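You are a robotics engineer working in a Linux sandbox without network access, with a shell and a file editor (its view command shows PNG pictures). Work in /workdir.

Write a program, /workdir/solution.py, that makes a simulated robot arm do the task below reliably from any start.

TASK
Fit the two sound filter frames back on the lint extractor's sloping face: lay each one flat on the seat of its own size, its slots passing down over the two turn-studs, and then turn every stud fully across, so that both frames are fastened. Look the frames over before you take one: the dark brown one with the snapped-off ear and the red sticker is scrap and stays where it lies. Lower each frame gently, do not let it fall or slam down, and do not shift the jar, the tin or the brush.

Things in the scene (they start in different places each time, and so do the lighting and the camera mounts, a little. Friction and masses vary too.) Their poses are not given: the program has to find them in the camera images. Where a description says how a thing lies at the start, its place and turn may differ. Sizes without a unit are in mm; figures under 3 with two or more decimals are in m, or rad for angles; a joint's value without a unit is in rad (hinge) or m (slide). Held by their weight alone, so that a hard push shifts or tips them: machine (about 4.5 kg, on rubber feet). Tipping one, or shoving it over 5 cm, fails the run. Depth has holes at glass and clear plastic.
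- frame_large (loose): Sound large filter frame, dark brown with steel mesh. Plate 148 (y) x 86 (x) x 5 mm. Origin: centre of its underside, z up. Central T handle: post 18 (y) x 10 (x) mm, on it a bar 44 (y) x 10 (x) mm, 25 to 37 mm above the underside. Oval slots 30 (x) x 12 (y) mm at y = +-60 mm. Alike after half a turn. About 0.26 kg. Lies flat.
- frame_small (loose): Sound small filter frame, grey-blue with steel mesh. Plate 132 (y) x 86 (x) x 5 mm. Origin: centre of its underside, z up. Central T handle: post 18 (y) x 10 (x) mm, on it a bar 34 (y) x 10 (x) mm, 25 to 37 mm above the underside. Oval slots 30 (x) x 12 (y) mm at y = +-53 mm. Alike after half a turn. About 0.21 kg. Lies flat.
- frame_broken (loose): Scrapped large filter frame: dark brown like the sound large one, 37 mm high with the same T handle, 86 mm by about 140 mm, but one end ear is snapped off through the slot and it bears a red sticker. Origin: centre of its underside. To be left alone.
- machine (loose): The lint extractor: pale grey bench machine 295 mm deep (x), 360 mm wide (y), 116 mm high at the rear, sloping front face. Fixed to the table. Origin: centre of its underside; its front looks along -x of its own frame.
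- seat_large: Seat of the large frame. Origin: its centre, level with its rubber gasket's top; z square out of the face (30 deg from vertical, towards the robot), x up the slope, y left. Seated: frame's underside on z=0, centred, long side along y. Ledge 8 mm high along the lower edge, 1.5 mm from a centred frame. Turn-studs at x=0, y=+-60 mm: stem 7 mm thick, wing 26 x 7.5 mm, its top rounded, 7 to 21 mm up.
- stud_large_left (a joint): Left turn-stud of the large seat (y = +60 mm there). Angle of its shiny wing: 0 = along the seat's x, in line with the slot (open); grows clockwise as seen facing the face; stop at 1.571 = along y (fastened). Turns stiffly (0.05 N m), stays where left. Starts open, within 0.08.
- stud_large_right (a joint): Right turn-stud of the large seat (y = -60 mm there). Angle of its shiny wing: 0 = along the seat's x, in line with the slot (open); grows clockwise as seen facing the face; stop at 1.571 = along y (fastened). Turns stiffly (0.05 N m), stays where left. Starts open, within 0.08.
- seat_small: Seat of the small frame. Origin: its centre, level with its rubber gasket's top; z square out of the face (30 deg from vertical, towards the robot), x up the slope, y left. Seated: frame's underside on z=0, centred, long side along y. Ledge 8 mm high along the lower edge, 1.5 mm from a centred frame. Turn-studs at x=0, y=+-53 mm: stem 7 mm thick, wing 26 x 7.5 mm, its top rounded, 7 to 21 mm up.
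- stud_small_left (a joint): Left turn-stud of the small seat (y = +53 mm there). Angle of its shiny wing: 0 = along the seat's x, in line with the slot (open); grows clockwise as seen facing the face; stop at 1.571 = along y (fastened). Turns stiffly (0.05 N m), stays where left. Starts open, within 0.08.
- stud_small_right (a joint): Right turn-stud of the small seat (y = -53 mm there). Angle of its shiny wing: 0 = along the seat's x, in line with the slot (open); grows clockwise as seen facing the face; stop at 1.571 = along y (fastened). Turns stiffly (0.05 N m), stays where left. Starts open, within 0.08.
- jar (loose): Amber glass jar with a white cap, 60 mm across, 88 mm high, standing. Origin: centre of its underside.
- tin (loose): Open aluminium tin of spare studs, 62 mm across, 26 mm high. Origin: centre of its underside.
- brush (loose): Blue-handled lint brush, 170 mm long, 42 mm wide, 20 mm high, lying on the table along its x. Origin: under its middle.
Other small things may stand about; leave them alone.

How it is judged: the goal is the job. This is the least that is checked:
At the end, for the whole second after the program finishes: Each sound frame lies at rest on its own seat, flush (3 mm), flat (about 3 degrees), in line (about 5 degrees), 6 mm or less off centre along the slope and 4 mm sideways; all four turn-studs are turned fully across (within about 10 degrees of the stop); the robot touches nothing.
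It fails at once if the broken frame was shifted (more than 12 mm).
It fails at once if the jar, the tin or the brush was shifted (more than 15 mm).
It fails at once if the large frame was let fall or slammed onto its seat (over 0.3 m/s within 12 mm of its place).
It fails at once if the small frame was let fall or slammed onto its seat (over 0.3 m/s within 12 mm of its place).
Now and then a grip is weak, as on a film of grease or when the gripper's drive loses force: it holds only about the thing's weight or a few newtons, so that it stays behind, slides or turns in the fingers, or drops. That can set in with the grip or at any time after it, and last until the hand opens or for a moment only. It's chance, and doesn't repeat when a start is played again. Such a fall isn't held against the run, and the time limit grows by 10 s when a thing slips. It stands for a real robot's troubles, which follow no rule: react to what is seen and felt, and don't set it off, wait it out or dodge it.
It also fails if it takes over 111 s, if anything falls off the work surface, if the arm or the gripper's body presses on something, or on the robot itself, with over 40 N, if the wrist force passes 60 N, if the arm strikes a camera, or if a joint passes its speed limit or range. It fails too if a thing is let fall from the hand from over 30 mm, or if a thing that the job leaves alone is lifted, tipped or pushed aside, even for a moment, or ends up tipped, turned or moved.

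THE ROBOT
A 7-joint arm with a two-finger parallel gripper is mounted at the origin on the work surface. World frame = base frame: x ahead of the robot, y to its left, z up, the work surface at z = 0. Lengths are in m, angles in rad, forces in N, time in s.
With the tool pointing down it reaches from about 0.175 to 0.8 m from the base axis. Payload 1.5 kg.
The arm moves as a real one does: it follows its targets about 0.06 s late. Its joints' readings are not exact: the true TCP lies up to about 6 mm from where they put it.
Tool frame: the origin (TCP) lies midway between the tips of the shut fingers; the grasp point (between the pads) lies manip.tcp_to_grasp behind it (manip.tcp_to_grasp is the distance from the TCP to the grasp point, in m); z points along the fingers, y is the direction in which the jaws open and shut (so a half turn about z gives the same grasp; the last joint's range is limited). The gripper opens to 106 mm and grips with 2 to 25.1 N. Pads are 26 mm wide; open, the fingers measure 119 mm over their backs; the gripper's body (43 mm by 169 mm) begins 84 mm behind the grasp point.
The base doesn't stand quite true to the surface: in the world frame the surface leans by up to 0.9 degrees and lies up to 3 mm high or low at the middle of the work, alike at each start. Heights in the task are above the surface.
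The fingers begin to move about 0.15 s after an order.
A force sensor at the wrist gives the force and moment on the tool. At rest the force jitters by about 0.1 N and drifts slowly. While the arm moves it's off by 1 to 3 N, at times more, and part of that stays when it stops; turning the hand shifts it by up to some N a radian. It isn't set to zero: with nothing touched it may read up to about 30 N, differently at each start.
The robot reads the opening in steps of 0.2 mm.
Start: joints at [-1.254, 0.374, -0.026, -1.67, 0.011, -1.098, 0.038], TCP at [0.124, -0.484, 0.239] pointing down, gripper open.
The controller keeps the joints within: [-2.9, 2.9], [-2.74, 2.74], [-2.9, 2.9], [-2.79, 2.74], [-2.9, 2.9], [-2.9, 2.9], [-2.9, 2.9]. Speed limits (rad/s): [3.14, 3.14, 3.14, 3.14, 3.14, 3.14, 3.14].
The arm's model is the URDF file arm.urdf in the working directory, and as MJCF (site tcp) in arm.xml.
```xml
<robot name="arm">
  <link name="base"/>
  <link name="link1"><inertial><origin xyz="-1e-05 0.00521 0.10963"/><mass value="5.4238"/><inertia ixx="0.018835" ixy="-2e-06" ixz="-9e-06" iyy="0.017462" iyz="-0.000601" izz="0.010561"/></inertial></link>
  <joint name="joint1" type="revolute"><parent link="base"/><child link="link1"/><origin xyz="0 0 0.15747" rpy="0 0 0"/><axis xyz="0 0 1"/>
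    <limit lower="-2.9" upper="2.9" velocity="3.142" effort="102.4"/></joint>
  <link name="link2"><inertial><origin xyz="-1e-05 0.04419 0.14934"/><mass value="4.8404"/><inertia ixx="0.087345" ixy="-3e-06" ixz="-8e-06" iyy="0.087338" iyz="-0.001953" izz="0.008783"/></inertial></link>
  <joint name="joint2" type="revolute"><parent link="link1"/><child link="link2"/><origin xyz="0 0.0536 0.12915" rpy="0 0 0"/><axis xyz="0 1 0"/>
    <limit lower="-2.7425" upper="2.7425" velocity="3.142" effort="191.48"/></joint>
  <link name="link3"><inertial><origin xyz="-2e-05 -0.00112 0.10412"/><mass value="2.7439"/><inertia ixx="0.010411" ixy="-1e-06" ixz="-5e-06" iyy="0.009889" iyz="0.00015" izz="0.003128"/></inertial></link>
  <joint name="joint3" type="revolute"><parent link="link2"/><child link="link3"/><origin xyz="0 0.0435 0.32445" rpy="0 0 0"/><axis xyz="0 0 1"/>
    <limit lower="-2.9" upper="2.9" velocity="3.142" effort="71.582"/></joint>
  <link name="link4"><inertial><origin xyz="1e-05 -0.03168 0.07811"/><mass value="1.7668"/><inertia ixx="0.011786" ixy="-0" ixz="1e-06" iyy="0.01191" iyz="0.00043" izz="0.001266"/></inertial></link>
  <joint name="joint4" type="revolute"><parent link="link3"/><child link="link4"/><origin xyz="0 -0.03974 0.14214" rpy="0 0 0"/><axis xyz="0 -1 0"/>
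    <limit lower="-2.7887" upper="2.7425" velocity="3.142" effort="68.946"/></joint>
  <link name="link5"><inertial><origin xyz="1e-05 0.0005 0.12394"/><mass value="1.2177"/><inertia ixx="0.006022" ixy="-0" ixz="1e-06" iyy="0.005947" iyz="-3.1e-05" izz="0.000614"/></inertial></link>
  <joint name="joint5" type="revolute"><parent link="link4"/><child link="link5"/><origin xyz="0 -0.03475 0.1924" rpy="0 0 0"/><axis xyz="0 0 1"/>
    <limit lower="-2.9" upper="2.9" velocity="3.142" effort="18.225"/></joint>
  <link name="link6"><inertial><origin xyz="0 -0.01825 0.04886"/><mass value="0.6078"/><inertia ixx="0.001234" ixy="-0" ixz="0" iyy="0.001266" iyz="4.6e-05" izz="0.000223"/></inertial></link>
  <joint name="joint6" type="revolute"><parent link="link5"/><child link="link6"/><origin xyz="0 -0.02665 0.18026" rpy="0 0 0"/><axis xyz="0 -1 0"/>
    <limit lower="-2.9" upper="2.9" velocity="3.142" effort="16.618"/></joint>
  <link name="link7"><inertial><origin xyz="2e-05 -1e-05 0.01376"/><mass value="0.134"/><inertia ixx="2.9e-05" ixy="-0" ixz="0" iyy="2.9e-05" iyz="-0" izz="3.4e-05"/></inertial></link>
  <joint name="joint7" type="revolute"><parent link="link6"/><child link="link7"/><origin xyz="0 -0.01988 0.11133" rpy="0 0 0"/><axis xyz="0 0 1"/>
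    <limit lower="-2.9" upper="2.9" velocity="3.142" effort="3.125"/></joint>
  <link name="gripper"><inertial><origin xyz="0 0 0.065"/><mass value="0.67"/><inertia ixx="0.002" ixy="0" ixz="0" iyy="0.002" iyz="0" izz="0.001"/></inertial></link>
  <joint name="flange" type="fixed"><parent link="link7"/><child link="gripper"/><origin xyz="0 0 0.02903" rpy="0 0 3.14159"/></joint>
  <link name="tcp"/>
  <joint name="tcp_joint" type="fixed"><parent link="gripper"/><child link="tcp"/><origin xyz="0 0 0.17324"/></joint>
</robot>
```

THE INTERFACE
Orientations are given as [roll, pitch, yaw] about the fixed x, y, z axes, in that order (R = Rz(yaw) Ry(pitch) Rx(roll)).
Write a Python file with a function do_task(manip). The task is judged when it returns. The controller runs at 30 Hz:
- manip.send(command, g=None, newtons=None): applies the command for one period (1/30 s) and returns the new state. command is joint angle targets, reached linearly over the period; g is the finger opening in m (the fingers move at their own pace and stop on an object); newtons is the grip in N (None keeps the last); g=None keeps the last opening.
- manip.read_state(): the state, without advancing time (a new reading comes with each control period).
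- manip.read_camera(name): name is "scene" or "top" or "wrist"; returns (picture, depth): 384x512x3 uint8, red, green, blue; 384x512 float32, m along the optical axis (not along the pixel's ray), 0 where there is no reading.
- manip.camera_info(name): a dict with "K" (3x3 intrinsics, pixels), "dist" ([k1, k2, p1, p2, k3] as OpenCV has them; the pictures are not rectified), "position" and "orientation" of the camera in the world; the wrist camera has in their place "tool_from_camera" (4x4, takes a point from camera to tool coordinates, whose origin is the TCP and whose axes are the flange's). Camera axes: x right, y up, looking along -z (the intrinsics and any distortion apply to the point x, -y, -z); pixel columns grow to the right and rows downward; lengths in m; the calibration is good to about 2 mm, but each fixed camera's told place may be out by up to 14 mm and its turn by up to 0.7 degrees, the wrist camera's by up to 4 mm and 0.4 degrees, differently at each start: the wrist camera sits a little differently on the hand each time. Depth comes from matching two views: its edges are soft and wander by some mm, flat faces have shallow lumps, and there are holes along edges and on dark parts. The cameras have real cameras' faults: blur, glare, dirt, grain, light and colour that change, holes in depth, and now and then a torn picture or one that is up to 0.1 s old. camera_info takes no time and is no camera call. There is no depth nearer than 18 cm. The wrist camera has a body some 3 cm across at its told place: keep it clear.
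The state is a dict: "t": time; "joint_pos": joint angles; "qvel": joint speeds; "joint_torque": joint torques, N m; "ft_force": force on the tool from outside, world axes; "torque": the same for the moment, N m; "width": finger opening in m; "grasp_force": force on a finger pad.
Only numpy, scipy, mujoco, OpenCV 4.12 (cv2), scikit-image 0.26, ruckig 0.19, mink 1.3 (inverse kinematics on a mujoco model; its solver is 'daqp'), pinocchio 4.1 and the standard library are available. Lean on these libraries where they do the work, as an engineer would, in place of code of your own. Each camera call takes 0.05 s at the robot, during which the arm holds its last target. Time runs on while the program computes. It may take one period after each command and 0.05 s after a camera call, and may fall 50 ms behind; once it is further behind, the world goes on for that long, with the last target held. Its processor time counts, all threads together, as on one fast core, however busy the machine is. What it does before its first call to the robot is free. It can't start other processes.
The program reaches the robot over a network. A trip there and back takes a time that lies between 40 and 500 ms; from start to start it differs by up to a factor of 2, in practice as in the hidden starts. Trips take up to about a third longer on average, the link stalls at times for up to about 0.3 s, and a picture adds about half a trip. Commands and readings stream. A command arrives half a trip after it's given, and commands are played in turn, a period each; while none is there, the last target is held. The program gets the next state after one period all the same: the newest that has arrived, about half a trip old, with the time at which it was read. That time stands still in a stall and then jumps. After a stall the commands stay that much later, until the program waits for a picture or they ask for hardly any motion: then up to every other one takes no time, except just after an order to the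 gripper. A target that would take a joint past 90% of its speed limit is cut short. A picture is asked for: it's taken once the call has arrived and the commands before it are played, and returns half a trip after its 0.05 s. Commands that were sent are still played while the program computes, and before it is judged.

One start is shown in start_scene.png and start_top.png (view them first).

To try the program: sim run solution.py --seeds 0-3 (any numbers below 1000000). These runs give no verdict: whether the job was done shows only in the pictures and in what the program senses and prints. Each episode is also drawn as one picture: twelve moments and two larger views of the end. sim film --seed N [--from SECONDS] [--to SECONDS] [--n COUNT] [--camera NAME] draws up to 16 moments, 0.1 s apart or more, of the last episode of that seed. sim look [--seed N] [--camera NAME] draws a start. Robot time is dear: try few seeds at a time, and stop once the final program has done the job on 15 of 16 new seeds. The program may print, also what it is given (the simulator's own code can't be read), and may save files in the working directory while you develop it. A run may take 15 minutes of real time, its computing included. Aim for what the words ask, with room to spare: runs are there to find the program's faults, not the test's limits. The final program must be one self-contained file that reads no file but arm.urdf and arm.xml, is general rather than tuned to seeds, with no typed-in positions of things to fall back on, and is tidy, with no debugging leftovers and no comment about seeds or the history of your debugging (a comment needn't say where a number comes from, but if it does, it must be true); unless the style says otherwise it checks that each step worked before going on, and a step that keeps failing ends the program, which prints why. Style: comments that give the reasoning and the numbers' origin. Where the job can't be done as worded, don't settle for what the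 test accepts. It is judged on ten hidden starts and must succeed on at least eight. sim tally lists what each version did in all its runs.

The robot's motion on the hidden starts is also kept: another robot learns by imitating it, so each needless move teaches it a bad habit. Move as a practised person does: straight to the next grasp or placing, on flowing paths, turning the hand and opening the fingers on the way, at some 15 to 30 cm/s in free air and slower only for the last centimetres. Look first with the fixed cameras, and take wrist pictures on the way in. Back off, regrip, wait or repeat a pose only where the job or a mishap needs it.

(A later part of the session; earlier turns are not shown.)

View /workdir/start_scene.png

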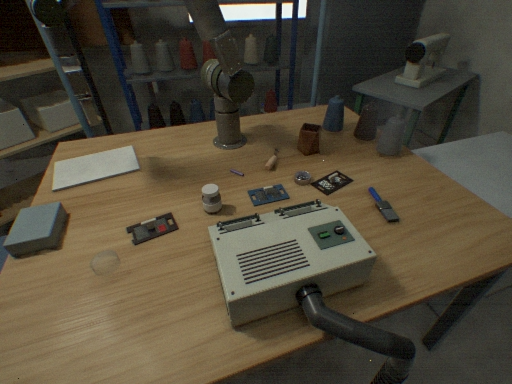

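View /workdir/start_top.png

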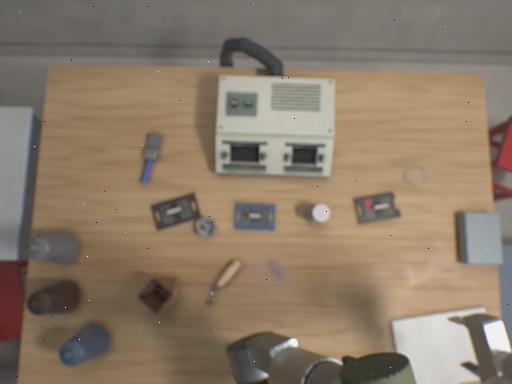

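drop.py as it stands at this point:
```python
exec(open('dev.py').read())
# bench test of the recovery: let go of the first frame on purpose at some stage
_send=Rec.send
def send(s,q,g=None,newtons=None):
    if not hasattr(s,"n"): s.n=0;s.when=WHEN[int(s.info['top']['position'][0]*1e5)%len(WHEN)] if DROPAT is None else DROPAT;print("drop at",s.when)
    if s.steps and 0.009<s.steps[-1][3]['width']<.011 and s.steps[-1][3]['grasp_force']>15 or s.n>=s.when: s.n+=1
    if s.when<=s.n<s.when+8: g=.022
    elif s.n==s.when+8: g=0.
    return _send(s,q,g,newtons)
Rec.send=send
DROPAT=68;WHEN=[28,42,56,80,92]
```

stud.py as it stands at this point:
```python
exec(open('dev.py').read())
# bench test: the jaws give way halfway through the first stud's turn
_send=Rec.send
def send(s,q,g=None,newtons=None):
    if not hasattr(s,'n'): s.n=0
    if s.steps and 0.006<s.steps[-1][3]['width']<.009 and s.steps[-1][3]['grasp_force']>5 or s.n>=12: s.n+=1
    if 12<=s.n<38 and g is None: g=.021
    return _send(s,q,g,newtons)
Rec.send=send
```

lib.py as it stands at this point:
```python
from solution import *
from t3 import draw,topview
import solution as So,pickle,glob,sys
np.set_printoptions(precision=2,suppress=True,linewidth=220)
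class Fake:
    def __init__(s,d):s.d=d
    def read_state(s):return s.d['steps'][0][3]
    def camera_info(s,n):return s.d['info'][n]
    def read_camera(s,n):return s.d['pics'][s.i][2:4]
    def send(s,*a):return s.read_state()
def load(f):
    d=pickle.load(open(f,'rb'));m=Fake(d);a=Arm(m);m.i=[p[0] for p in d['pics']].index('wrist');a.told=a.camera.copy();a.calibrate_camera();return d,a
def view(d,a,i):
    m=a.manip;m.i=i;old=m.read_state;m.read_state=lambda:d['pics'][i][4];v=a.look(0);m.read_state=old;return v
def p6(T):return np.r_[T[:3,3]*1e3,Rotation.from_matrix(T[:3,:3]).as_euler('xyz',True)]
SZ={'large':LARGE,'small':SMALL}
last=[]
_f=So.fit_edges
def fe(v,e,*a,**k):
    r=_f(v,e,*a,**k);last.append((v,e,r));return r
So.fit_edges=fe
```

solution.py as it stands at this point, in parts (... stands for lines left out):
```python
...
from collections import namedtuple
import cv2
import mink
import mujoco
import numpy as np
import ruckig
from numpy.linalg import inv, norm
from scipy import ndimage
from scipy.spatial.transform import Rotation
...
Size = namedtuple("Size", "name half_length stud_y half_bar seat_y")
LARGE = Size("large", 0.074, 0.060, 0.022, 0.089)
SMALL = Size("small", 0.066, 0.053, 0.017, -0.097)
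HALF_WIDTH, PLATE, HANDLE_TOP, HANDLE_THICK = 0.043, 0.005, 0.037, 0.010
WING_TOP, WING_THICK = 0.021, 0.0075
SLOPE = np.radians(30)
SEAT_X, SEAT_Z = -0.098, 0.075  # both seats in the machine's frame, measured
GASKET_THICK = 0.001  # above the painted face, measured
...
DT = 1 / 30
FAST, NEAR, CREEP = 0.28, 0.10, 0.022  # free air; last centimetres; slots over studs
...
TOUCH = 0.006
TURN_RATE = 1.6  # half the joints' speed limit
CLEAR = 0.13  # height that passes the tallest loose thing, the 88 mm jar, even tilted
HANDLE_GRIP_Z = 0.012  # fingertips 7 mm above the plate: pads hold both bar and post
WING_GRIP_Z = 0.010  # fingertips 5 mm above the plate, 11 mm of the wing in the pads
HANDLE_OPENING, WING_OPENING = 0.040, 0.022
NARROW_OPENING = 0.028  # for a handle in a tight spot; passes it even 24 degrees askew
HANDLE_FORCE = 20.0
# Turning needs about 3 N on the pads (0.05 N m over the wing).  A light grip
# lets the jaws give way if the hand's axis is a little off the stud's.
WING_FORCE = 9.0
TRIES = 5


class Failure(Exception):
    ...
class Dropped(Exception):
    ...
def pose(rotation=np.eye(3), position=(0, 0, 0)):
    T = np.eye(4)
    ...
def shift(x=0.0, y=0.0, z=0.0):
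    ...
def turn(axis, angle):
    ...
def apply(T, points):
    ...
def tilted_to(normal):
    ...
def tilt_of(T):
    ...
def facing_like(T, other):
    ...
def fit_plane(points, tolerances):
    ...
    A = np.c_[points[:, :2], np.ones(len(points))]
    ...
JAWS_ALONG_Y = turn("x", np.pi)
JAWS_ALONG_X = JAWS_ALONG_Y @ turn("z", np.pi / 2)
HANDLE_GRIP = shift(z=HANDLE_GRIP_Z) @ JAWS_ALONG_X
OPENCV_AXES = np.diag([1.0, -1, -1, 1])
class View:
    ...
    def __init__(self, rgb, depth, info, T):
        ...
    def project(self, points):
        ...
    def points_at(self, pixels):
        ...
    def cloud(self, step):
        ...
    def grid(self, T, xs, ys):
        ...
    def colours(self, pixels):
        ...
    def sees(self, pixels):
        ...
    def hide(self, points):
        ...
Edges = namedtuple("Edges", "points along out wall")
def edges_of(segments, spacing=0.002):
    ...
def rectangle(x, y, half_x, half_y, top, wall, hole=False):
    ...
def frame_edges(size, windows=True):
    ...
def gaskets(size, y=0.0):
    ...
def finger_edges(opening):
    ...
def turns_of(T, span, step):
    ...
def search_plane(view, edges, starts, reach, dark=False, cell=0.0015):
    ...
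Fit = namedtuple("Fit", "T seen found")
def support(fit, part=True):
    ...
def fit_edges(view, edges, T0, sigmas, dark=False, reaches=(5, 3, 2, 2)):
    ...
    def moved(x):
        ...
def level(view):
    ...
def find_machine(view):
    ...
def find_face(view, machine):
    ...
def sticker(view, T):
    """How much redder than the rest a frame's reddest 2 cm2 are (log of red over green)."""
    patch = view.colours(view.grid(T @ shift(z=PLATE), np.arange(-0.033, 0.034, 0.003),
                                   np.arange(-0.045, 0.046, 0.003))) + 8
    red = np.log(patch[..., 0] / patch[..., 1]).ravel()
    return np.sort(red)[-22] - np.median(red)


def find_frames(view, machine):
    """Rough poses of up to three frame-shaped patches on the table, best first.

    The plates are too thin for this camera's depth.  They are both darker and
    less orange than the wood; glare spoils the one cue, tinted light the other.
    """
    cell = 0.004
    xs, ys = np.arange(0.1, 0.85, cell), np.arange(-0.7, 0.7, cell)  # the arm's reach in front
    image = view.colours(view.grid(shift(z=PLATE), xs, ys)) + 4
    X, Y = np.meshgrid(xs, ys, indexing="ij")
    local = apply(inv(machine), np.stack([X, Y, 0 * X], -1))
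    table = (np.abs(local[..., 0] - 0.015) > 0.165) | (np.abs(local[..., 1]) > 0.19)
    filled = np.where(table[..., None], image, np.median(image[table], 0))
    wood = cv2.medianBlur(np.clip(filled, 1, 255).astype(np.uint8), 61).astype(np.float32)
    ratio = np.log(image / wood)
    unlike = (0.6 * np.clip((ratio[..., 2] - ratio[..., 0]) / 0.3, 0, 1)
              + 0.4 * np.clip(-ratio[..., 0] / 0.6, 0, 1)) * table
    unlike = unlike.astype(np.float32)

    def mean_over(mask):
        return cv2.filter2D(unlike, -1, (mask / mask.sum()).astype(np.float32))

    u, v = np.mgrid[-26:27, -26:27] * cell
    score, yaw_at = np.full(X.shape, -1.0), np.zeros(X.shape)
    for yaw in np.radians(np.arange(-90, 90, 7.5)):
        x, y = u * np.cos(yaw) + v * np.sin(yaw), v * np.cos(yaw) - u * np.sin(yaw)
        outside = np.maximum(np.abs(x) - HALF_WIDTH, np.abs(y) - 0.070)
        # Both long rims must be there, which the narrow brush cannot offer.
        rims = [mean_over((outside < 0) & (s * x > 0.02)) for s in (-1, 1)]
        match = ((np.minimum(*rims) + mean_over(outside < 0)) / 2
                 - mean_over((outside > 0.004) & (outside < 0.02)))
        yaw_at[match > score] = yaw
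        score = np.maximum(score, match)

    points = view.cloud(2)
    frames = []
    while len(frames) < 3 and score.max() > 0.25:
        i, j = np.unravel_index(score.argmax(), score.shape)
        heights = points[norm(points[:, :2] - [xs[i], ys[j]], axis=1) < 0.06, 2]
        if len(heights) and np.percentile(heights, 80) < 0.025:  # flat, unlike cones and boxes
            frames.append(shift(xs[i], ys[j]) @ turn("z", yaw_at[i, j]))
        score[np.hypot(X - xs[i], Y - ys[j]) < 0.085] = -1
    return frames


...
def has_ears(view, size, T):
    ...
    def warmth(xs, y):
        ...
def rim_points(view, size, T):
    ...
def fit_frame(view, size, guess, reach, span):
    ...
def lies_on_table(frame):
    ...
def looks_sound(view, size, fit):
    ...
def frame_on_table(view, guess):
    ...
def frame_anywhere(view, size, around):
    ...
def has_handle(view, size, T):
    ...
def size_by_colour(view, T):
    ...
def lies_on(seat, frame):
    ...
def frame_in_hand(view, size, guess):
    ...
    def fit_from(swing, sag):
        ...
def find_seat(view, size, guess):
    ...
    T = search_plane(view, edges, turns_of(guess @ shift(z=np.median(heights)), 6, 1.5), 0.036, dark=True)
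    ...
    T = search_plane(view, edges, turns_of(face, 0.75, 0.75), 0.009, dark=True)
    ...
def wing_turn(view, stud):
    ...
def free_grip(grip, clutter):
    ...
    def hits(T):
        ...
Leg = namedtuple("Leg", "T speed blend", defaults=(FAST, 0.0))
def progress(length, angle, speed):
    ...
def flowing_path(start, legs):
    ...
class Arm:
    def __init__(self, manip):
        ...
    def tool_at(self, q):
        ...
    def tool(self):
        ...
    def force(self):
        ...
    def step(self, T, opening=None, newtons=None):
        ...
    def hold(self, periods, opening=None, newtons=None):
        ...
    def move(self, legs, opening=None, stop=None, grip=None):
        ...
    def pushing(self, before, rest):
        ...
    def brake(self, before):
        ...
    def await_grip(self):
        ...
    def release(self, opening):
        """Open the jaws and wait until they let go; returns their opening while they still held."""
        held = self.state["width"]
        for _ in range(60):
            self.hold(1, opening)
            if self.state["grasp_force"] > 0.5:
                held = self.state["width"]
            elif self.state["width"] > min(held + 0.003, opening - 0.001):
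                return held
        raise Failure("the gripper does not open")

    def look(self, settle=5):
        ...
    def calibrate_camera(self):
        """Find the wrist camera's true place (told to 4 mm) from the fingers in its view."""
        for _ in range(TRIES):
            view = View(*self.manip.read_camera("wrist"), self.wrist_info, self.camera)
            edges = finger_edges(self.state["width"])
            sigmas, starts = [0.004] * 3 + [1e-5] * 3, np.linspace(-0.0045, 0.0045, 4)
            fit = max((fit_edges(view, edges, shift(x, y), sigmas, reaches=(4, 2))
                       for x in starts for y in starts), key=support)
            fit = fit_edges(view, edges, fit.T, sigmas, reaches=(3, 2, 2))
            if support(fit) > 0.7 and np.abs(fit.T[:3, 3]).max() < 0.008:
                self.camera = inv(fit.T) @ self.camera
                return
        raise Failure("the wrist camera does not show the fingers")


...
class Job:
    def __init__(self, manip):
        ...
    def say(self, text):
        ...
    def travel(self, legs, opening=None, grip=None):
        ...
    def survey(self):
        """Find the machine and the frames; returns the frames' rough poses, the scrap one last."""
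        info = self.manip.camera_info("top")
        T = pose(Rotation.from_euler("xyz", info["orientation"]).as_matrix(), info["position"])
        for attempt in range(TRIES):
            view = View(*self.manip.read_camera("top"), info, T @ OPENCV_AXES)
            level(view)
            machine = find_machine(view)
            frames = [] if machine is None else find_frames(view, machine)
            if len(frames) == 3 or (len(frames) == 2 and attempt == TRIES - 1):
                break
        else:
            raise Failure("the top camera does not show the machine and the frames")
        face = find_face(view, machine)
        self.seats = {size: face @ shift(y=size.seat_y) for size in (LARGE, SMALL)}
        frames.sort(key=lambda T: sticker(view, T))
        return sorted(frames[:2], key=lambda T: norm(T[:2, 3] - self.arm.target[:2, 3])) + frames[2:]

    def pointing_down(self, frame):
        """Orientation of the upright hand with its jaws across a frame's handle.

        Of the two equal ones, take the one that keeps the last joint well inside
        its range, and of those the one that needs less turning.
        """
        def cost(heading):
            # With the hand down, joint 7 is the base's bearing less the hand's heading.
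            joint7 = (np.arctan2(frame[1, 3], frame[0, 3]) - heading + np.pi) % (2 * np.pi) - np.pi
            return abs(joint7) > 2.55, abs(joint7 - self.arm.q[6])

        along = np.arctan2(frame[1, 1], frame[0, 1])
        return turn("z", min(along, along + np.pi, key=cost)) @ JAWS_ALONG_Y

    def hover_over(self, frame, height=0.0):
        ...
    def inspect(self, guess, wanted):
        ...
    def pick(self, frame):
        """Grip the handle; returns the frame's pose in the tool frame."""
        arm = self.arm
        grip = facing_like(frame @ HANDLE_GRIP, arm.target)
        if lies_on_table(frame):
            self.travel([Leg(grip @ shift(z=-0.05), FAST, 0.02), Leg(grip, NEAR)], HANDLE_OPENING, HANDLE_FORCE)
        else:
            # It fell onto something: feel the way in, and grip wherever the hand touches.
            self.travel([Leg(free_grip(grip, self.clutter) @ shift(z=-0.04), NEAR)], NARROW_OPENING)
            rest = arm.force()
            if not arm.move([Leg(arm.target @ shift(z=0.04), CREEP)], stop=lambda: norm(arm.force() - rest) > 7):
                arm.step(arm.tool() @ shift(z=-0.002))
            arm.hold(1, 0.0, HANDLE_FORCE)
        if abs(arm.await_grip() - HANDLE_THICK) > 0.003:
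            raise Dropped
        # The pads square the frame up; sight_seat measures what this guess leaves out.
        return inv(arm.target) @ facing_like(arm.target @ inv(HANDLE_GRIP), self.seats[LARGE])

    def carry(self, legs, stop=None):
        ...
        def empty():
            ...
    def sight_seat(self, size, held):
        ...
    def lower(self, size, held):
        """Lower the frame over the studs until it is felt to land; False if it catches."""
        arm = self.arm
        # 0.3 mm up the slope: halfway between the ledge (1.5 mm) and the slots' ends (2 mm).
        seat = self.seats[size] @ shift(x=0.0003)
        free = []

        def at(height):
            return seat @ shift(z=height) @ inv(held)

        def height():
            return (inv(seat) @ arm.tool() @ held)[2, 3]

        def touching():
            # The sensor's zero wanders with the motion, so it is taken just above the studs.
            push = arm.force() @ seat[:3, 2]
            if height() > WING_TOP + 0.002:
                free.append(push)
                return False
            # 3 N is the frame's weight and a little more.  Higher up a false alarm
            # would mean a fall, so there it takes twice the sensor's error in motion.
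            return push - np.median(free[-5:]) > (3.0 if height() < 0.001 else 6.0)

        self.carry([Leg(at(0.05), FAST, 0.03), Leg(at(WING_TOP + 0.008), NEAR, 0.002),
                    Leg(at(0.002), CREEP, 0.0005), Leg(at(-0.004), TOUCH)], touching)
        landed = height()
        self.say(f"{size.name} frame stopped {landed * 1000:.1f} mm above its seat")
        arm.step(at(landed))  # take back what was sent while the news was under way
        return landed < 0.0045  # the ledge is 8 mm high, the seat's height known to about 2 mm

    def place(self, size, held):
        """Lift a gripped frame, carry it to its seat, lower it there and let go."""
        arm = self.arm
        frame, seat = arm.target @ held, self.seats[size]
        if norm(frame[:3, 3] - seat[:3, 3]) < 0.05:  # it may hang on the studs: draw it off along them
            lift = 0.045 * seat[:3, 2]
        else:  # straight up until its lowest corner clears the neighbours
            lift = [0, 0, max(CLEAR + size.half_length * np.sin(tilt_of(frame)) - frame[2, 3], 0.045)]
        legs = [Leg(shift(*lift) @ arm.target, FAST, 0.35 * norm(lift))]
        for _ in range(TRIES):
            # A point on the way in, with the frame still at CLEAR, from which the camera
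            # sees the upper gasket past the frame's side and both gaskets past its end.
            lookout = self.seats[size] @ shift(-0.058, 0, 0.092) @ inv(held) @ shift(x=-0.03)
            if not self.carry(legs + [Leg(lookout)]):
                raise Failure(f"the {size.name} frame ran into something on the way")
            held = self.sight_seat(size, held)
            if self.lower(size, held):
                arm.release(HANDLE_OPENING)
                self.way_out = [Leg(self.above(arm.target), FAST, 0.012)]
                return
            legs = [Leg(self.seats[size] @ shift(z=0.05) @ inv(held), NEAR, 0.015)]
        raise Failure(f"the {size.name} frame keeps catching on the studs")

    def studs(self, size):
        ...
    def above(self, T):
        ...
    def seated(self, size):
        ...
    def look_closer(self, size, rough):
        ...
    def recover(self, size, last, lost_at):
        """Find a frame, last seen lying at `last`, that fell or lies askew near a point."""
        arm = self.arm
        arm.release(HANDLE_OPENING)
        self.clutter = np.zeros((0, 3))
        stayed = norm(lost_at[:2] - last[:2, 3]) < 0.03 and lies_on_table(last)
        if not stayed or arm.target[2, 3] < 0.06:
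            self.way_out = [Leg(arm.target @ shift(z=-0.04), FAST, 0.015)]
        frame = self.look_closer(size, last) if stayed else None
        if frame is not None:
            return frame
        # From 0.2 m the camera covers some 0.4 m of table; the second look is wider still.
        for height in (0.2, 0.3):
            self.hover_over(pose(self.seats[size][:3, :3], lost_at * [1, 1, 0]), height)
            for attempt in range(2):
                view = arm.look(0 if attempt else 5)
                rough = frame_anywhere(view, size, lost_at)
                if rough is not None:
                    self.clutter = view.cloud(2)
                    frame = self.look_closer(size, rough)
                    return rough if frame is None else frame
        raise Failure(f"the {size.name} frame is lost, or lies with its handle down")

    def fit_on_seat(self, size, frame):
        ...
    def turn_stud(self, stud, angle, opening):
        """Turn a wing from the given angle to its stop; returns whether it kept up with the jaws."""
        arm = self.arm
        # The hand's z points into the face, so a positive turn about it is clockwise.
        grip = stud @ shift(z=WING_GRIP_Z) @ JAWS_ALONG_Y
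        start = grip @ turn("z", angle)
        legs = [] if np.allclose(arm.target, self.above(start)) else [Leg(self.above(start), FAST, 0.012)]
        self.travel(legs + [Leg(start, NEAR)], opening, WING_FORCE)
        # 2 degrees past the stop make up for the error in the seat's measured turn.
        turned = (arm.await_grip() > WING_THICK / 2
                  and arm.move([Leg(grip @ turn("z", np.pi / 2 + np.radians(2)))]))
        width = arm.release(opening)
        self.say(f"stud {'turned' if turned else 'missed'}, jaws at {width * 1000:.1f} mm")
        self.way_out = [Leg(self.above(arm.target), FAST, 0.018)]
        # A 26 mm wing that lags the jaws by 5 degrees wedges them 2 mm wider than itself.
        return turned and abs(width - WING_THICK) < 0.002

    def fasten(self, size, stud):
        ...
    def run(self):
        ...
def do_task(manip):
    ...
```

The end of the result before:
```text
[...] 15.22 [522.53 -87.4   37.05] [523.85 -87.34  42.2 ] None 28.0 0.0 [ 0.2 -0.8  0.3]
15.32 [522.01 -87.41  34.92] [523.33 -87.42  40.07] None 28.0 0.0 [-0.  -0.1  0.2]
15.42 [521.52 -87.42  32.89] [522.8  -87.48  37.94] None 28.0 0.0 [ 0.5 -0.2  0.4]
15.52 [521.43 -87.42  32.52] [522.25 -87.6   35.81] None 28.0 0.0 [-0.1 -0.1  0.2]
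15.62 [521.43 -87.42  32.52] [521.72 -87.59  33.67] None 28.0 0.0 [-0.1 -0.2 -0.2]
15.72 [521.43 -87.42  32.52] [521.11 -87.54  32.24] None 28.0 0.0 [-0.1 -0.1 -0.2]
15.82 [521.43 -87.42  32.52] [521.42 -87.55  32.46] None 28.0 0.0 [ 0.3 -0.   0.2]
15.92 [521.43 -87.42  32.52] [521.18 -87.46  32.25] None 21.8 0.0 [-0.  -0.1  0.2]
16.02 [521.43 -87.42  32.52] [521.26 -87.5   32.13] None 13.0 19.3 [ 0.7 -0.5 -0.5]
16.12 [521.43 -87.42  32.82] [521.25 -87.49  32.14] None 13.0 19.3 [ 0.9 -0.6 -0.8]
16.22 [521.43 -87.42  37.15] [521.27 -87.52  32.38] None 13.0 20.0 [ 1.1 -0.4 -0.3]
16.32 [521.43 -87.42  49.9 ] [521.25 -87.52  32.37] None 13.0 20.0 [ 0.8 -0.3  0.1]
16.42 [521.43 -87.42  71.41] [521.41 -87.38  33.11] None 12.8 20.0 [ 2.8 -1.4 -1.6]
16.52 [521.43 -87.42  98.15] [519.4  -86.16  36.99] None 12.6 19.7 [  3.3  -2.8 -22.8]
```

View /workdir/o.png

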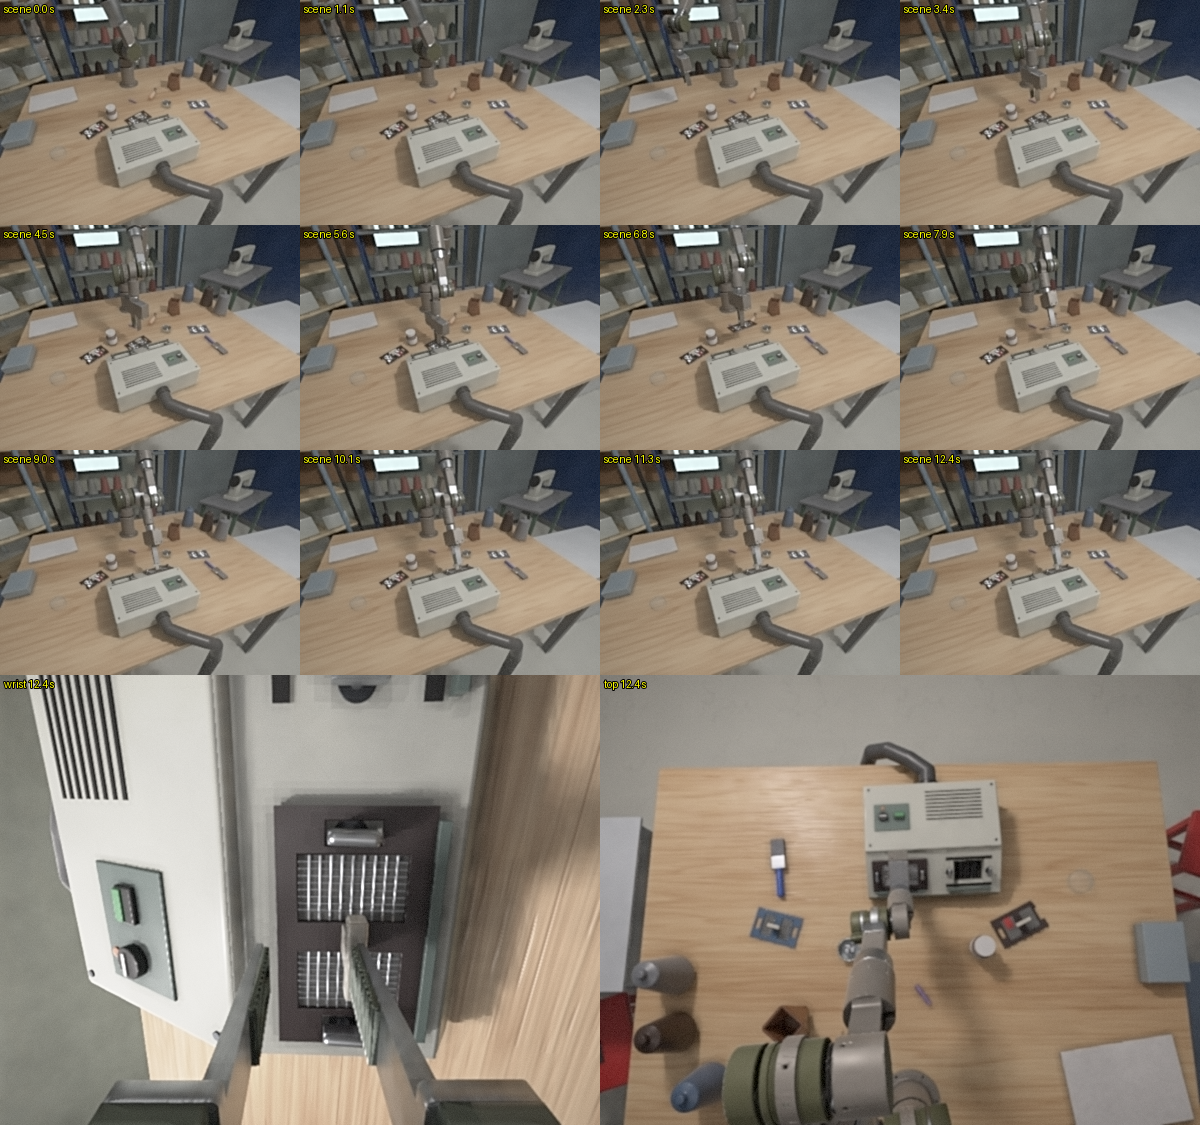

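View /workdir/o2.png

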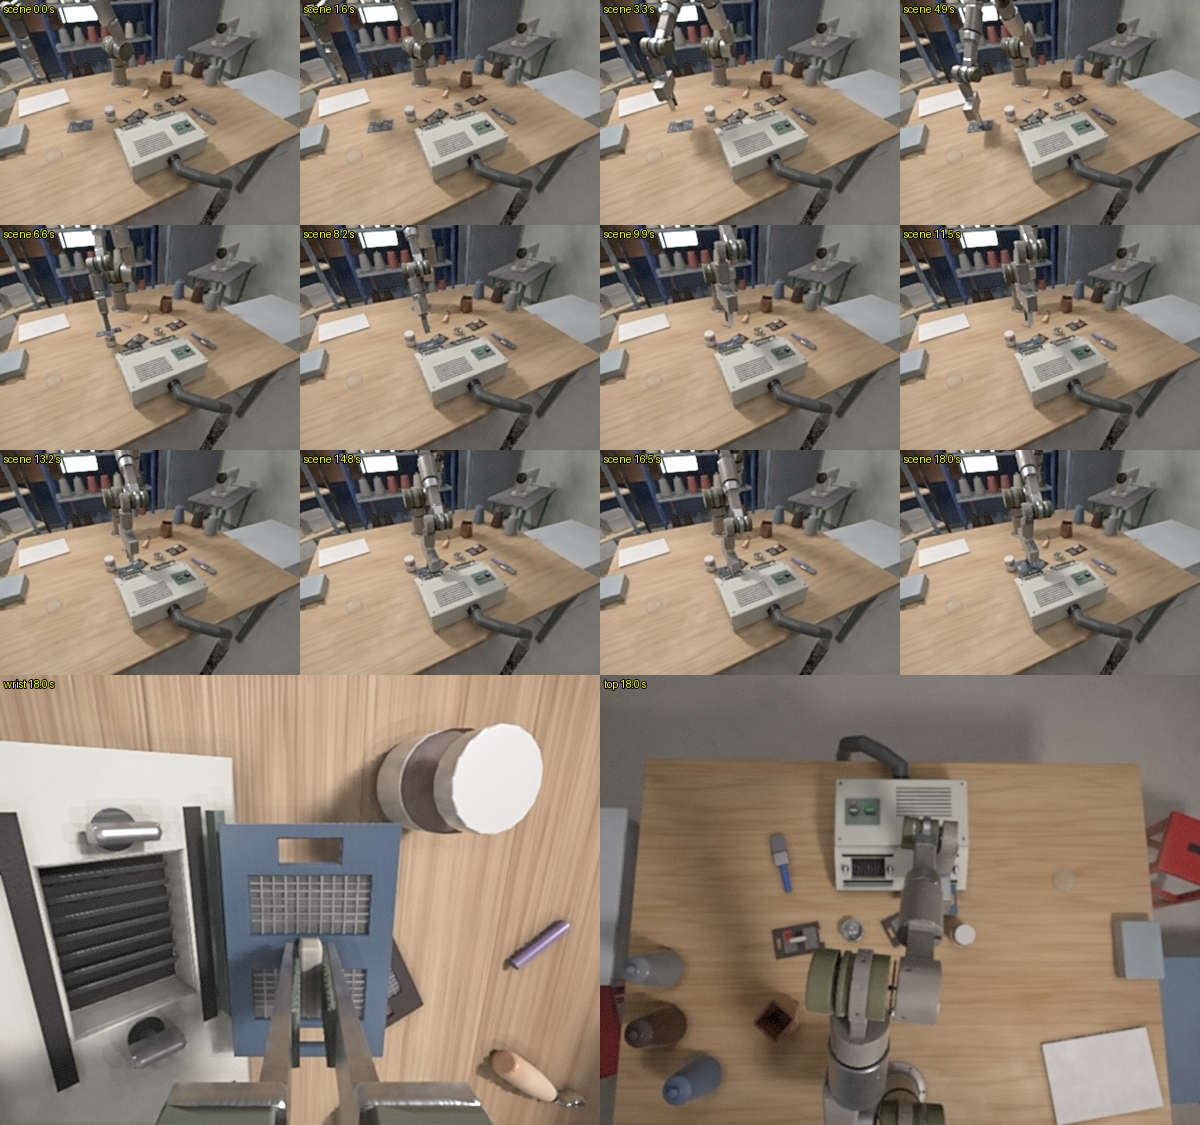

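```bash
cd /workdir; python - <<'E'
exec(open('ed.py').read())
rep('''            if self.state["grasp_force"] > 0.5:
                held = self.state["width"]
            elif self.state["width"] > min(held + 0.003, opening - 0.001):
                return held
''','''            if self.state["grasp_force"] > 0.5:
                held = self.state["width"]
            if self.state["width"] > min(held + 0.003, opening - 0.001):
                return held
''')
rep('''        arm.release(HANDLE_OPENING)
        self.clutter = np.zeros''','''        if arm.state["width"] > HANDLE_THICK / 2:
            arm.release(HANDLE_OPENING)
        self.clutter = np.zeros''')
between("        if norm(frame[:3, 3] - seat[:3, 3]) < 0.05:","        for _ in range(TRIES):",'''        if norm(frame[:3, 3] - seat[:3, 3]) < 0.05:  # it may hang on the studs: draw it off along them
            legs = [Leg(shift(*0.045 * seat[:3, 2]) @ arm.target, NEAR, 0.015)]
        else:
            legs, start = [], arm.target
            if not lies_on_table(frame):  # it may be wedged under the machine's edge: ease it out
                start = shift(*0.012 * seat[:2, 2] / np.sin(SLOPE), 0.012) @ start
                legs.append(Leg(start, CREEP, 0.002))
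            # Straight up until its lowest corner clears the neighbours.
            rise = max(CLEAR + size.half_length * np.sin(tilt_of(frame)) - frame[2, 3], 0.045)
            legs.append(Leg(shift(z=rise) @ start, FAST, 0.35 * rise))
''')
rep('''        arm.step(at(landed))  # take''','''        arm.step(at(landed))  # take''')
done()
E
sim run drop.py --seeds 20,22| grep -v picture; sim run stud.py --seeds 23
```

```text
seed 20: ran (60.38 s, 2.99 s of it while the program computed)
  peaks (forces smoothed over 0.04 s; joint_speed as a share of its limit): {'wrist_N': 14.03, 'joint_speed': 0.78}
  printed:
    drop at 68
      8.3 s  the small frame is not in the fingers
     15.6 s  the small frame is not in the fingers
     29.0 s  small frame stopped 0.3 mm above its seat
     34.7 s  stud turned, jaws at 7.7 mm
     39.2 s  stud turned, jaws at 7.7 mm
     39.2 s  small frame seated and fastened
     48.0 s  large frame stopped -0.9 mm above its seat
     53.8 s  stud turned, jaws at 7.7 mm
     58.3 s  stud turned, jaws at 7.7 mm
     58.3 s  large frame seated and fastened
    log data/r_35265.pkl
seed 22: ran (44.93 s, 1.93 s of it while the program computed)
  peaks (forces smoothed over 0.04 s; joint_speed as a share of its limit): {'wrist_N': 23.46, 'joint_speed': 0.73}
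  printed:
    drop at 68
      8.9 s  the large frame is not in the fingers
     17.4 s  stud turned, jaws at 7.7 mm
     21.9 s  stud turned, jaws at 7.7 mm
     21.9 s  large frame seated and fastened
     32.8 s  small frame stopped -0.7 mm above its seat
     38.4 s  stud turned, jaws at 7.7 mm
     42.8 s  stud turned, jaws at 7.7 mm
     42.8 s  small frame seated and fastened
    log data/r_31900.pkl
2 run
seed 23: ran (47.83 s, 0.92 s of it while the program computed)
  peaks (forces smoothed over 0.04 s; joint_speed as a share of its limit): {'wrist_N': 12.1, 'joint_speed': 0.6}
  printed:
     11.4 s  large frame stopped -1.0 mm above its seat
     16.7 s  stud turned, jaws at 21.0 mm
     20.9 s  stud turned, jaws at 8.1 mm
     25.3 s  stud turned, jaws at 8.1 mm
     25.3 s  large frame seated and fastened
     35.7 s  small frame stopped 0.7 mm above its seat
     41.3 s  stud turned, jaws at 8.1 mm
     45.7 s  stud turned, jaws at 8.1 mm
     45.7 s  small frame seated and fastened
    log data/r_34166.pkl
seed 23 drawn, picture: /workdir/pics/film_39_23.png
1 run
```

```bash
cd /workdir; python - <<'E'
exec(open('ed.py').read())
rep('''        if abs(arm.await_grip() - HANDLE_THICK) > 0.003:
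''','''        if abs(arm.await_grip() - HANDLE_THICK) > HANDLE_THICK / 2:
''')
rep('''        self.say(f"stud {'turned' if turned else 'missed'}, jaws at {width * 1000:.1f} mm")
''','')
rep('''        return turned and abs(width - WING_THICK) < 0.002
''','''        across = turned and abs(width - WING_THICK) < 0.002
        self.say(f"stud is {'across' if across else 'not across'}: jaws at {width * 1000:.1f} mm")
        return across
''')
rep("HANDLE_FORCE = 20.0","HANDLE_FORCE = 20.0  # firm, yet a frame that catches slides at some 43 N (measured), under the wrist's 60")
rep('''        raise Failure("the wrist camera does not show the fingers")''','''        # Placing does not depend on it, and the jaws' clearances cover the told error.
        print("The fingers are unclear in the wrist picture; keeping the camera's told place.")''')
done()
E
cat > t10.py <<'E'
from lib import *
src=open('solution.py').read().replace("while len(frames) < 3 and score.max() > 0.25:","while len(frames) < 4 and score.max() > 0.05:").replace("frames.append(shift(xs[i], ys[j]) @ turn(\"z\", yaw_at[i, j]))","frames.append((round(float(score[i,j]),2),round(float(xs[i]),2),round(float(ys[j]),2)))")
g={};exec(src,g)
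for f in sorted(glob.glob('data/r_*')):
    del last[:];d,a=load(f);sp=support(last[-1][2]);v=topview(d['info']['top'],*d['pics'][0][2:4]);M=find_machine(v)
    print(f,g['find_frames'](v,M),'fingers %.2f'%sp,last[-1][2].T[:3,3]*1e3,[p[0][0] for p in d['pics'][:3]])
for f in sorted(glob.glob('data/p*')):
    d=pickle.load(open(f,'rb'));v=topview(*d['top']);M=find_machine(v);print(g['find_frames'](v,M),g['find_frames'](topview(*d['scene']),M))
E
python t10.py; sed -n 1,75p solution.py
```

```text
data/r_31051.pkl [(0.87, 0.44, 0.05), (0.81, 0.44, -0.28), (0.7, 0.47, 0.35), (0.33, 0.45, 0.15)] fingers 0.98 [-1.14 -0.97 -0.13] ['t', 'w', 'w']
data/r_31582.pkl [(0.84, 0.45, -0.26), (0.72, 0.48, 0.35), (0.67, 0.44, 0.03), (0.35, 0.1, -0.56)] fingers 0.99 [-2.61 -2.82  0.17] ['t', 'w', 'w']
data/r_31851.pkl [(0.83, 0.43, -0.32), (0.78, 0.47, 0.35), (0.62, 0.44, 0.03), (0.44, 0.1, -0.7)] fingers 1.00 [-0.43  0.01  3.9 ] ['t', 'w', 'w']
data/r_31900.pkl [(0.85, 0.46, 0.36), (0.63, 0.45, -0.06), (0.58, 0.46, -0.32), (0.3, 0.1, -0.58)] fingers 1.00 [-2.5   0.61  2.35] ['t', 'w', 'w']
data/r_32266.pkl [(0.73, 0.4, 0.28), (0.6, 0.38, -0.38), (0.4, 0.4, -0.02), (0.24, 0.66, 0.33)] fingers 0.99 [-4.37  1.04  1.47] ['t', 'w', 'w']
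data/r_32506.pkl [(0.86, 0.46, -0.3), (0.76, 0.46, 0.27), (0.65, 0.39, -0.02), (0.39, 0.1, -0.7)] fingers 0.99 [-3.28 -0.81 -1.82] ['t', 'w', 'w']
data/r_32985.pkl [(0.77, 0.44, 0.32), (0.69, 0.46, 0.02), (0.65, 0.46, -0.29), (0.29, 0.68, 0.29)] fingers 0.97 [1.67 0.87 2.64] ['t', 'w', 'w']
data/r_33185.pkl [(0.83, 0.5, 0.36), (0.72, 0.44, 0.08), (0.6, 0.46, -0.26), (0.28, 0.68, 0.38)] fingers 0.97 [-0.45 -3.76 -1.75] ['t', 'w', 'w']
data/r_33435.pkl [(0.86, 0.46, -0.34), (0.77, 0.5, 0.03), (0.74, 0.42, 0.36), (0.34, 0.72, 0.34)] fingers 0.96 [-3.92  0.55  1.21] ['t', 'w', 'w']
data/r_33530.pkl [(0.82, 0.43, -0.3), (0.75, 0.43, 0.28), (0.65, 0.44, 0.07), (0.36, 0.68, 0.34)] fingers 0.98 [ 0.09 -0.5  -2.01] ['t', 'w', 'w']
data/r_33546.pkl [(0.83, 0.46, -0.02), (0.74, 0.46, 0.37), (0.68, 0.46, -0.3), (0.32, 0.7, 0.35)] fingers 0.99 [-1.07  1.57 -0.17] ['t', 'w', 'w']
data/r_34166.pkl [(0.86, 0.44, 0.39), (0.63, 0.42, 0.02), (0.61, 0.43, -0.31), (0.39, 0.17, 0.7)] fingers 0.97 [-2.04  0.22 -3.04] ['t', 'w', 'w']
data/r_34283.pkl [(0.83, 0.45, 0.36), (0.74, 0.42, -0.35), (0.62, 0.46, -0.02), (0.34, 0.1, -0.64)] fingers 1.00 [-3.38  0.29 -2.15] ['t', 'w', 'w']
data/r_34312.pkl [(0.76, 0.48, 0.33), (0.69, 0.46, -0.36), (0.66, 0.44, 0.04), (0.34, 0.66, 0.32)] fingers 1.00 [-3.18  1.3  -0.03] ['t', 'w', 'w']
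data/r_34645.pkl [(0.79, 0.48, -0.06), (0.76, 0.49, -0.31), (0.48, 0.47, 0.28), (0.27, 0.64, 0.32)] fingers 0.98 [-0.8   0.11 -0.83] ['t', 'w', 'w']
data/r_34996.pkl [(0.82, 0.47, -0.27), (0.65, 0.42, 0.38), (0.64, 0.49, 0.04), (0.37, 0.1, -0.64)] fingers 0.99 [-2.87  0.82 -0.31] ['t', 'w', 'w']
data/r_35156.pkl [(0.76, 0.44, -0.38), (0.75, 0.52, 0.05), (0.66, 0.47, 0.33), (0.28, 0.66, 0.38)] fingers 0.98 [ 0.25  0.16 -0.21] ['t', 'w', 'w']
data/r_35176.pkl [(0.85, 0.42, -0.35), (0.76, 0.47, 0.05), (0.68, 0.45, 0.31), (0.29, 0.64, 0.3)] fingers 0.94 [-2.22 -1.62 -0.74] ['t', 'w', 'w']
data/r_35265.pkl [(0.86, 0.4, -0.36), (0.73, 0.46, -0.05), (0.69, 0.4, 0.27), (0.33, 0.16, 0.69)] fingers 0.98 [-1.02  0.1  -1.11] ['t', 'w', 'w']
data/r_35332.pkl [(0.86, 0.44, 0.35), (0.69, 0.44, -0.28), (0.64, 0.46, 0.01), (0.34, 0.62, 0.32)] fingers 0.99 [ 1.31 -0.81 -1.87] ['t', 'w', 'w']
data/r_35354.pkl [(0.82, 0.48, -0.26), (0.73, 0.43, 0.02), (0.66, 0.46, 0.36), (0.31, 0.68, 0.32)] fingers 0.99 [-1.19  1.12 -2.14] ['t', 'w', 'w']
data/r_35423.pkl [(0.8, 0.5, 0.04), (0.68, 0.45, 0.38), (0.66, 0.41, -0.32), (0.33, 0.64, 0.34)] fingers 1.00 [-1.19  1.94 -1.16] ['t', 'w', 'w']
data/r_35746.pkl [(0.86, 0.44, -0.31), (0.8, 0.48, 0.01), (0.71, 0.41, 0.33), (0.33, 0.66, 0.36)] fingers 1.00 [-3.35 -2.64  2.95] ['t', 'w', 'w']
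data/r_35751.pkl [(0.79, 0.41, 0.39), (0.75, 0.42, -0.35), (0.72, 0.42, 0.01), (0.28, 0.64, 0.35)] fingers 0.99 [-2.23 -2.31  0.54] ['t', 'w', 'w']
[(0.84, 0.45, -0.26), (0.72, 0.48, 0.35), (0.67, 0.44, 0.03), (0.35, 0.1, -0.56)] [(0.83, 0.47, -0.28), (0.73, 0.49, 0.33), (0.53, 0.45, 0.01), (0.42, 0.68, 0.28)]
[(0.79, 0.48, -0.06), (0.76, 0.49, -0.31), (0.48, 0.47, 0.28), (0.27, 0.64, 0.32)] [(0.67, 0.49, -0.3), (0.51, 0.48, -0.05), (0.45, 0.69, 0.2), (0.39, 0.46, 0.3)]
[(0.86, 0.46, -0.34), (0.77, 0.5, 0.03), (0.74, 0.42, 0.36), (0.34, 0.72, 0.34)] [(0.86, 0.45, -0.34), (0.42, 0.41, 0.37), (0.41, 0.1, -0.64), (0.41, 0.52, 0.02)]
[(0.76, 0.48, 0.33), (0.69, 0.46, -0.36), (0.66, 0.44, 0.04), (0.34, 0.66, 0.32)] [(0.75, 0.47, 0.32), (0.72, 0.45, -0.37), (0.55, 0.44, 0.04), (0.37, 0.1, -0.65)]
"""Fit the two sound filter frames on the lint extractor and fasten their studs.

The top camera gives rough places (good to 1-2 cm).  Everything that needs
millimetres is measured by the wrist camera shortly before it is used, by
fitting the parts' known edges to the picture.  The slots clear the studs by
only 2 mm, less than the arm's and the camera mount's errors, so the frame in
the hand and its seat are measured in one and the same picture: those errors
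then cancel, except over the last 11 cm of travel.

Units are m, rad, N, s.  Poses are 4x4 matrices.  Sizes come from the task's
description unless a comment says that they were measured.
"""
from collections import namedtuple

import cv2
import mink
import mujoco
import numpy as np
import ruckig
from numpy.linalg import inv, norm
from scipy import ndimage
from scipy.spatial.transform import Rotation

cv2.setNumThreads(1)  # all threads' processor time is charged to the robot's clock

# ---------------------------------------------------------------- the parts

# seat_y: the seat's place across the machine's face, measured in wrist pictures.
Size = namedtuple("Size", "name half_length stud_y half_bar seat_y")
LARGE = Size("large", 0.074, 0.060, 0.022, 0.089)
SMALL = Size("small", 0.066, 0.053, 0.017, -0.097)
HALF_WIDTH, PLATE, HANDLE_TOP, HANDLE_THICK = 0.043, 0.005, 0.037, 0.010
WING_TOP, WING_THICK = 0.021, 0.0075
SLOPE = np.radians(30)
SEAT_X, SEAT_Z = -0.098, 0.075  # both seats in the machine's frame, measured
GASKET_THICK = 0.001  # above the painted face, measured

# ------------------------------------------------------------- how to move

DT = 1 / 30
FAST, NEAR, CREEP = 0.28, 0.10, 0.022  # free air; last centimetres; slots over studs
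# A touch is reported some 0.25 s late and the arm yields about 1 mm to 8 N (both
# measured), so landing at this speed presses with about 12 N.
TOUCH = 0.006
TURN_RATE = 1.6  # half the joints' speed limit
CLEAR = 0.13  # height that passes the tallest loose thing, the 88 mm jar, even tilted
HANDLE_GRIP_Z = 0.012  # fingertips 7 mm above the plate: pads hold both bar and post
WING_GRIP_Z = 0.010  # fingertips 5 mm above the plate, 11 mm of the wing in the pads
HANDLE_OPENING, WING_OPENING = 0.040, 0.022
NARROW_OPENING = 0.028  # for a handle in a tight spot; passes it even 24 degrees askew
HANDLE_FORCE = 20.0  # firm, yet a frame that catches slides at some 43 N (measured), under the wrist's 60
# Turning needs about 3 N on the pads (0.05 N m over the wing).  A light grip
# lets the jaws give way if the hand's axis is a little off the stud's.
WING_FORCE = 9.0
TRIES = 5


class Failure(Exception):
    """A step that cannot be completed; the message says why."""


class Dropped(Exception):
    """The frame has left the fingers."""


# ------------------------------------------------------------------ geometry

def pose(rotation=np.eye(3), position=(0, 0, 0)):
    T = np.eye(4)
    T[:3, :3], T[:3, 3] = rotation, position
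    return T


def shift(x=0.0, y=0.0, z=0.0):
    return pose(position=(x, y, z))
```

```bash
cd /workdir; python - <<'E'
exec(open('ed.py').read())
rep('"""Rough poses of up to three frame-shaped patches on the table, best first.','"""Rough poses of up to five frame-shaped patches on the table, best first.')
rep('''    points = view.cloud(2)
    frames = []
    while len(frames) < 3 and score.max() > 0.25:''','''    # Out of reach, or so near the grid's border that the pattern does not fit.
    score[(np.hypot(X, Y) > 0.78) | (X < xs[0] + 0.08) | (np.abs(Y) > ys[-1] - 0.1)] = -1
    points = view.cloud(2)
    frames = []
    # Frames were seen to score 0.4 (in glare) to 0.9, the brush up to 0.4.
    while len(frames) < 5 and score.max() > 0.25:''')
rep("if len(frames) == 3 or","if len(frames) >= 3 or")
between("        frames.sort(key=lambda T: sticker","    def pointing_down",'''        # Through this camera's blur the sticker was seen to read over 0.3, a sound frame under 0.15.
        scrap = [T for T in frames if sticker(view, T) > 0.22]
        others = [T for T in frames if sticker(view, T) <= 0.22]
        return sorted(others[:2], key=lambda T: norm(T[:2, 3] - self.arm.target[:2, 3])) + others[2:] + scrap

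''')
rep('''returns the frames' rough poses, the scrap one last."""''','''returns rough poses in the order in which to try them."""''')
done()
E
python - <<'E'
from lib import *
for f in sorted(glob.glob('data/r_*')):
    d,a=load(f);m=Fake(d);m.i=0;j=Job(m);c=j.survey();ins=[n[5][0] for n in d['notes'] if n[0]=='inspect']
    print(len(c),all(norm(x[:2,3]-y[:2,3])<.005 for x,y in zip(c,ins)),end='; ')
E
python -m pyflakes solution.py 2>&1 | head; awk 'length>112' solution.py; sim run solution.py --seeds 100-107 | grep -v picture
```

```text
5 True; 5 True; 4 True; 4 True; 3 True; 4 True; 4 True; 4 True; 4 True; 5 True; 5 True; 4 True; 4 True; 4 True; 4 True; 4 True; 5 True; 4 True; 4 True; 4 True; 4 True; 4 True; 4 True; 4 True;             if not arm.move([Leg(arm.target @ shift(z=0.04), CREEP)], stop=lambda: norm(arm.force() - rest) > 7):
seed 100: ran (42.58 s, 0.85 s of it while the program computed)
  peaks (forces smoothed over 0.04 s; joint_speed as a share of its limit): {'wrist_N': 11.55, 'joint_speed': 0.6}
  printed:
     10.4 s  large frame stopped -0.1 mm above its seat
     16.0 s  stud is across: jaws at 7.7 mm
     20.4 s  stud is across: jaws at 7.7 mm
     20.4 s  large frame seated and fastened
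     30.8 s  small frame stopped 0.0 mm above its seat
     36.2 s  stud is across: jaws at 7.7 mm
     40.5 s  stud is across: jaws at 7.7 mm
     40.5 s  small frame seated and fastened
seed 101: ran (41.58 s, 0.88 s of it while the program computed)
  peaks (forces smoothed over 0.04 s; joint_speed as a share of its limit): {'wrist_N': 18.68, 'joint_speed': 0.6}
  printed:
     11.1 s  large frame stopped -0.6 mm above its seat
     16.6 s  stud is across: jaws at 7.7 mm
     21.0 s  stud is across: jaws at 7.7 mm
     21.0 s  large frame seated and fastened
     29.5 s  small frame stopped -0.3 mm above its seat
     35.2 s  stud is across: jaws at 7.7 mm
     39.5 s  stud is across: jaws at 7.7 mm
     39.5 s  small frame seated and fastened
seed 102: ran (41.05 s, 0.84 s of it while the program computed)
  peaks (forces smoothed over 0.04 s; joint_speed as a share of its limit): {'wrist_N': 11.28, 'joint_speed': 0.6}
  printed:
     10.6 s  small frame stopped -0.8 mm above its seat
     16.1 s  stud is across: jaws at 7.7 mm
     20.4 s  stud is across: jaws at 7.7 mm
     20.4 s  small frame seated and fastened
     29.2 s  large frame stopped -0.9 mm above its seat
     34.6 s  stud is across: jaws at 7.7 mm
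     39.0 s  stud is across: jaws at 7.7 mm
     39.0 s  large frame seated and fastened
seed 103: ran (42.71 s, 0.85 s of it while the program computed)
  peaks (forces smoothed over 0.04 s; joint_speed as a share of its limit): {'wrist_N': 11.87, 'joint_speed': 0.64}
  printed:
     10.6 s  small frame stopped 0.3 mm above its seat
     16.3 s  stud is across: jaws at 7.7 mm
     20.7 s  stud is across: jaws at 7.7 mm
     20.7 s  small frame seated and fastened
     30.6 s  large frame stopped -0.2 mm above its seat
     36.2 s  stud is across: jaws at 7.7 mm
     40.6 s  stud is across: jaws at 7.7 mm
     40.6 s  large frame seated and fastened
seed 104: ran (42.15 s, 0.92 s of it while the program computed)
  peaks (forces smoothed over 0.04 s; joint_speed as a share of its limit): {'wrist_N': 12.8, 'joint_speed': 0.59}
  printed:
     10.8 s  small frame stopped -0.6 mm above its seat
     16.4 s  stud is across: jaws at 7.7 mm
     20.9 s  stud is across: jaws at 7.7 mm
     20.9 s  small frame seated and fastened
     30.0 s  large frame stopped -1.2 mm above its seat
     35.6 s  stud is across: jaws at 7.7 mm
     40.1 s  stud is across: jaws at 7.7 mm
     40.1 s  large frame seated and fastened
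seed 105: ran (45.13 s, 0.92 s of it while the program computed)
  peaks (forces smoothed over 0.04 s; joint_speed as a share of its limit): {'wrist_N': 15.97, 'joint_speed': 0.6}
  printed:
     11.8 s  large frame stopped -0.1 mm above its seat
     18.0 s  stud is across: jaws at 7.5 mm
     22.6 s  stud is across: jaws at 7.5 mm
     22.6 s  large frame seated and fastened
     32.7 s  small frame stopped -0.1 mm above its seat
     38.5 s  stud is across: jaws at 7.5 mm
     43.0 s  stud is across: jaws at 7.7 mm
     43.0 s  small frame seated and fastened
seed 106: ran (42.64 s, 0.94 s of it while the program computed)
  peaks (forces smoothed over 0.04 s; joint_speed as a share of its limit): {'wrist_N': 14.93, 'joint_speed': 0.6}
  printed:
     10.9 s  small frame stopped -0.5 mm above its seat
     16.8 s  stud is across: jaws at 8.1 mm
     21.2 s  stud is across: jaws at 8.1 mm
     21.2 s  small frame seated and fastened
     30.1 s  large frame stopped -1.0 mm above its seat
     35.9 s  stud is across: jaws at 8.1 mm
     40.5 s  stud is across: jaws at 7.7 mm
     40.5 s  large frame seated and fastened
seed 107: ran (42.42 s, 0.88 s of it while the program computed)
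  peaks (forces smoothed over 0.04 s; joint_speed as a share of its limit): {'wrist_N': 12.28, 'joint_speed': 0.6}
  printed:
     10.9 s  small frame stopped 1.2 mm above its seat
     16.5 s  stud is across: jaws at 7.9 mm
     21.0 s  stud is across: jaws at 7.9 mm
     21.0 s  small frame seated and fastened
     30.3 s  large frame stopped 0.7 mm above its seat
     35.9 s  stud is across: jaws at 7.9 mm
     40.3 s  stud is across: jaws at 7.9 mm
     40.3 s  large frame seated and fastened
8 run
```

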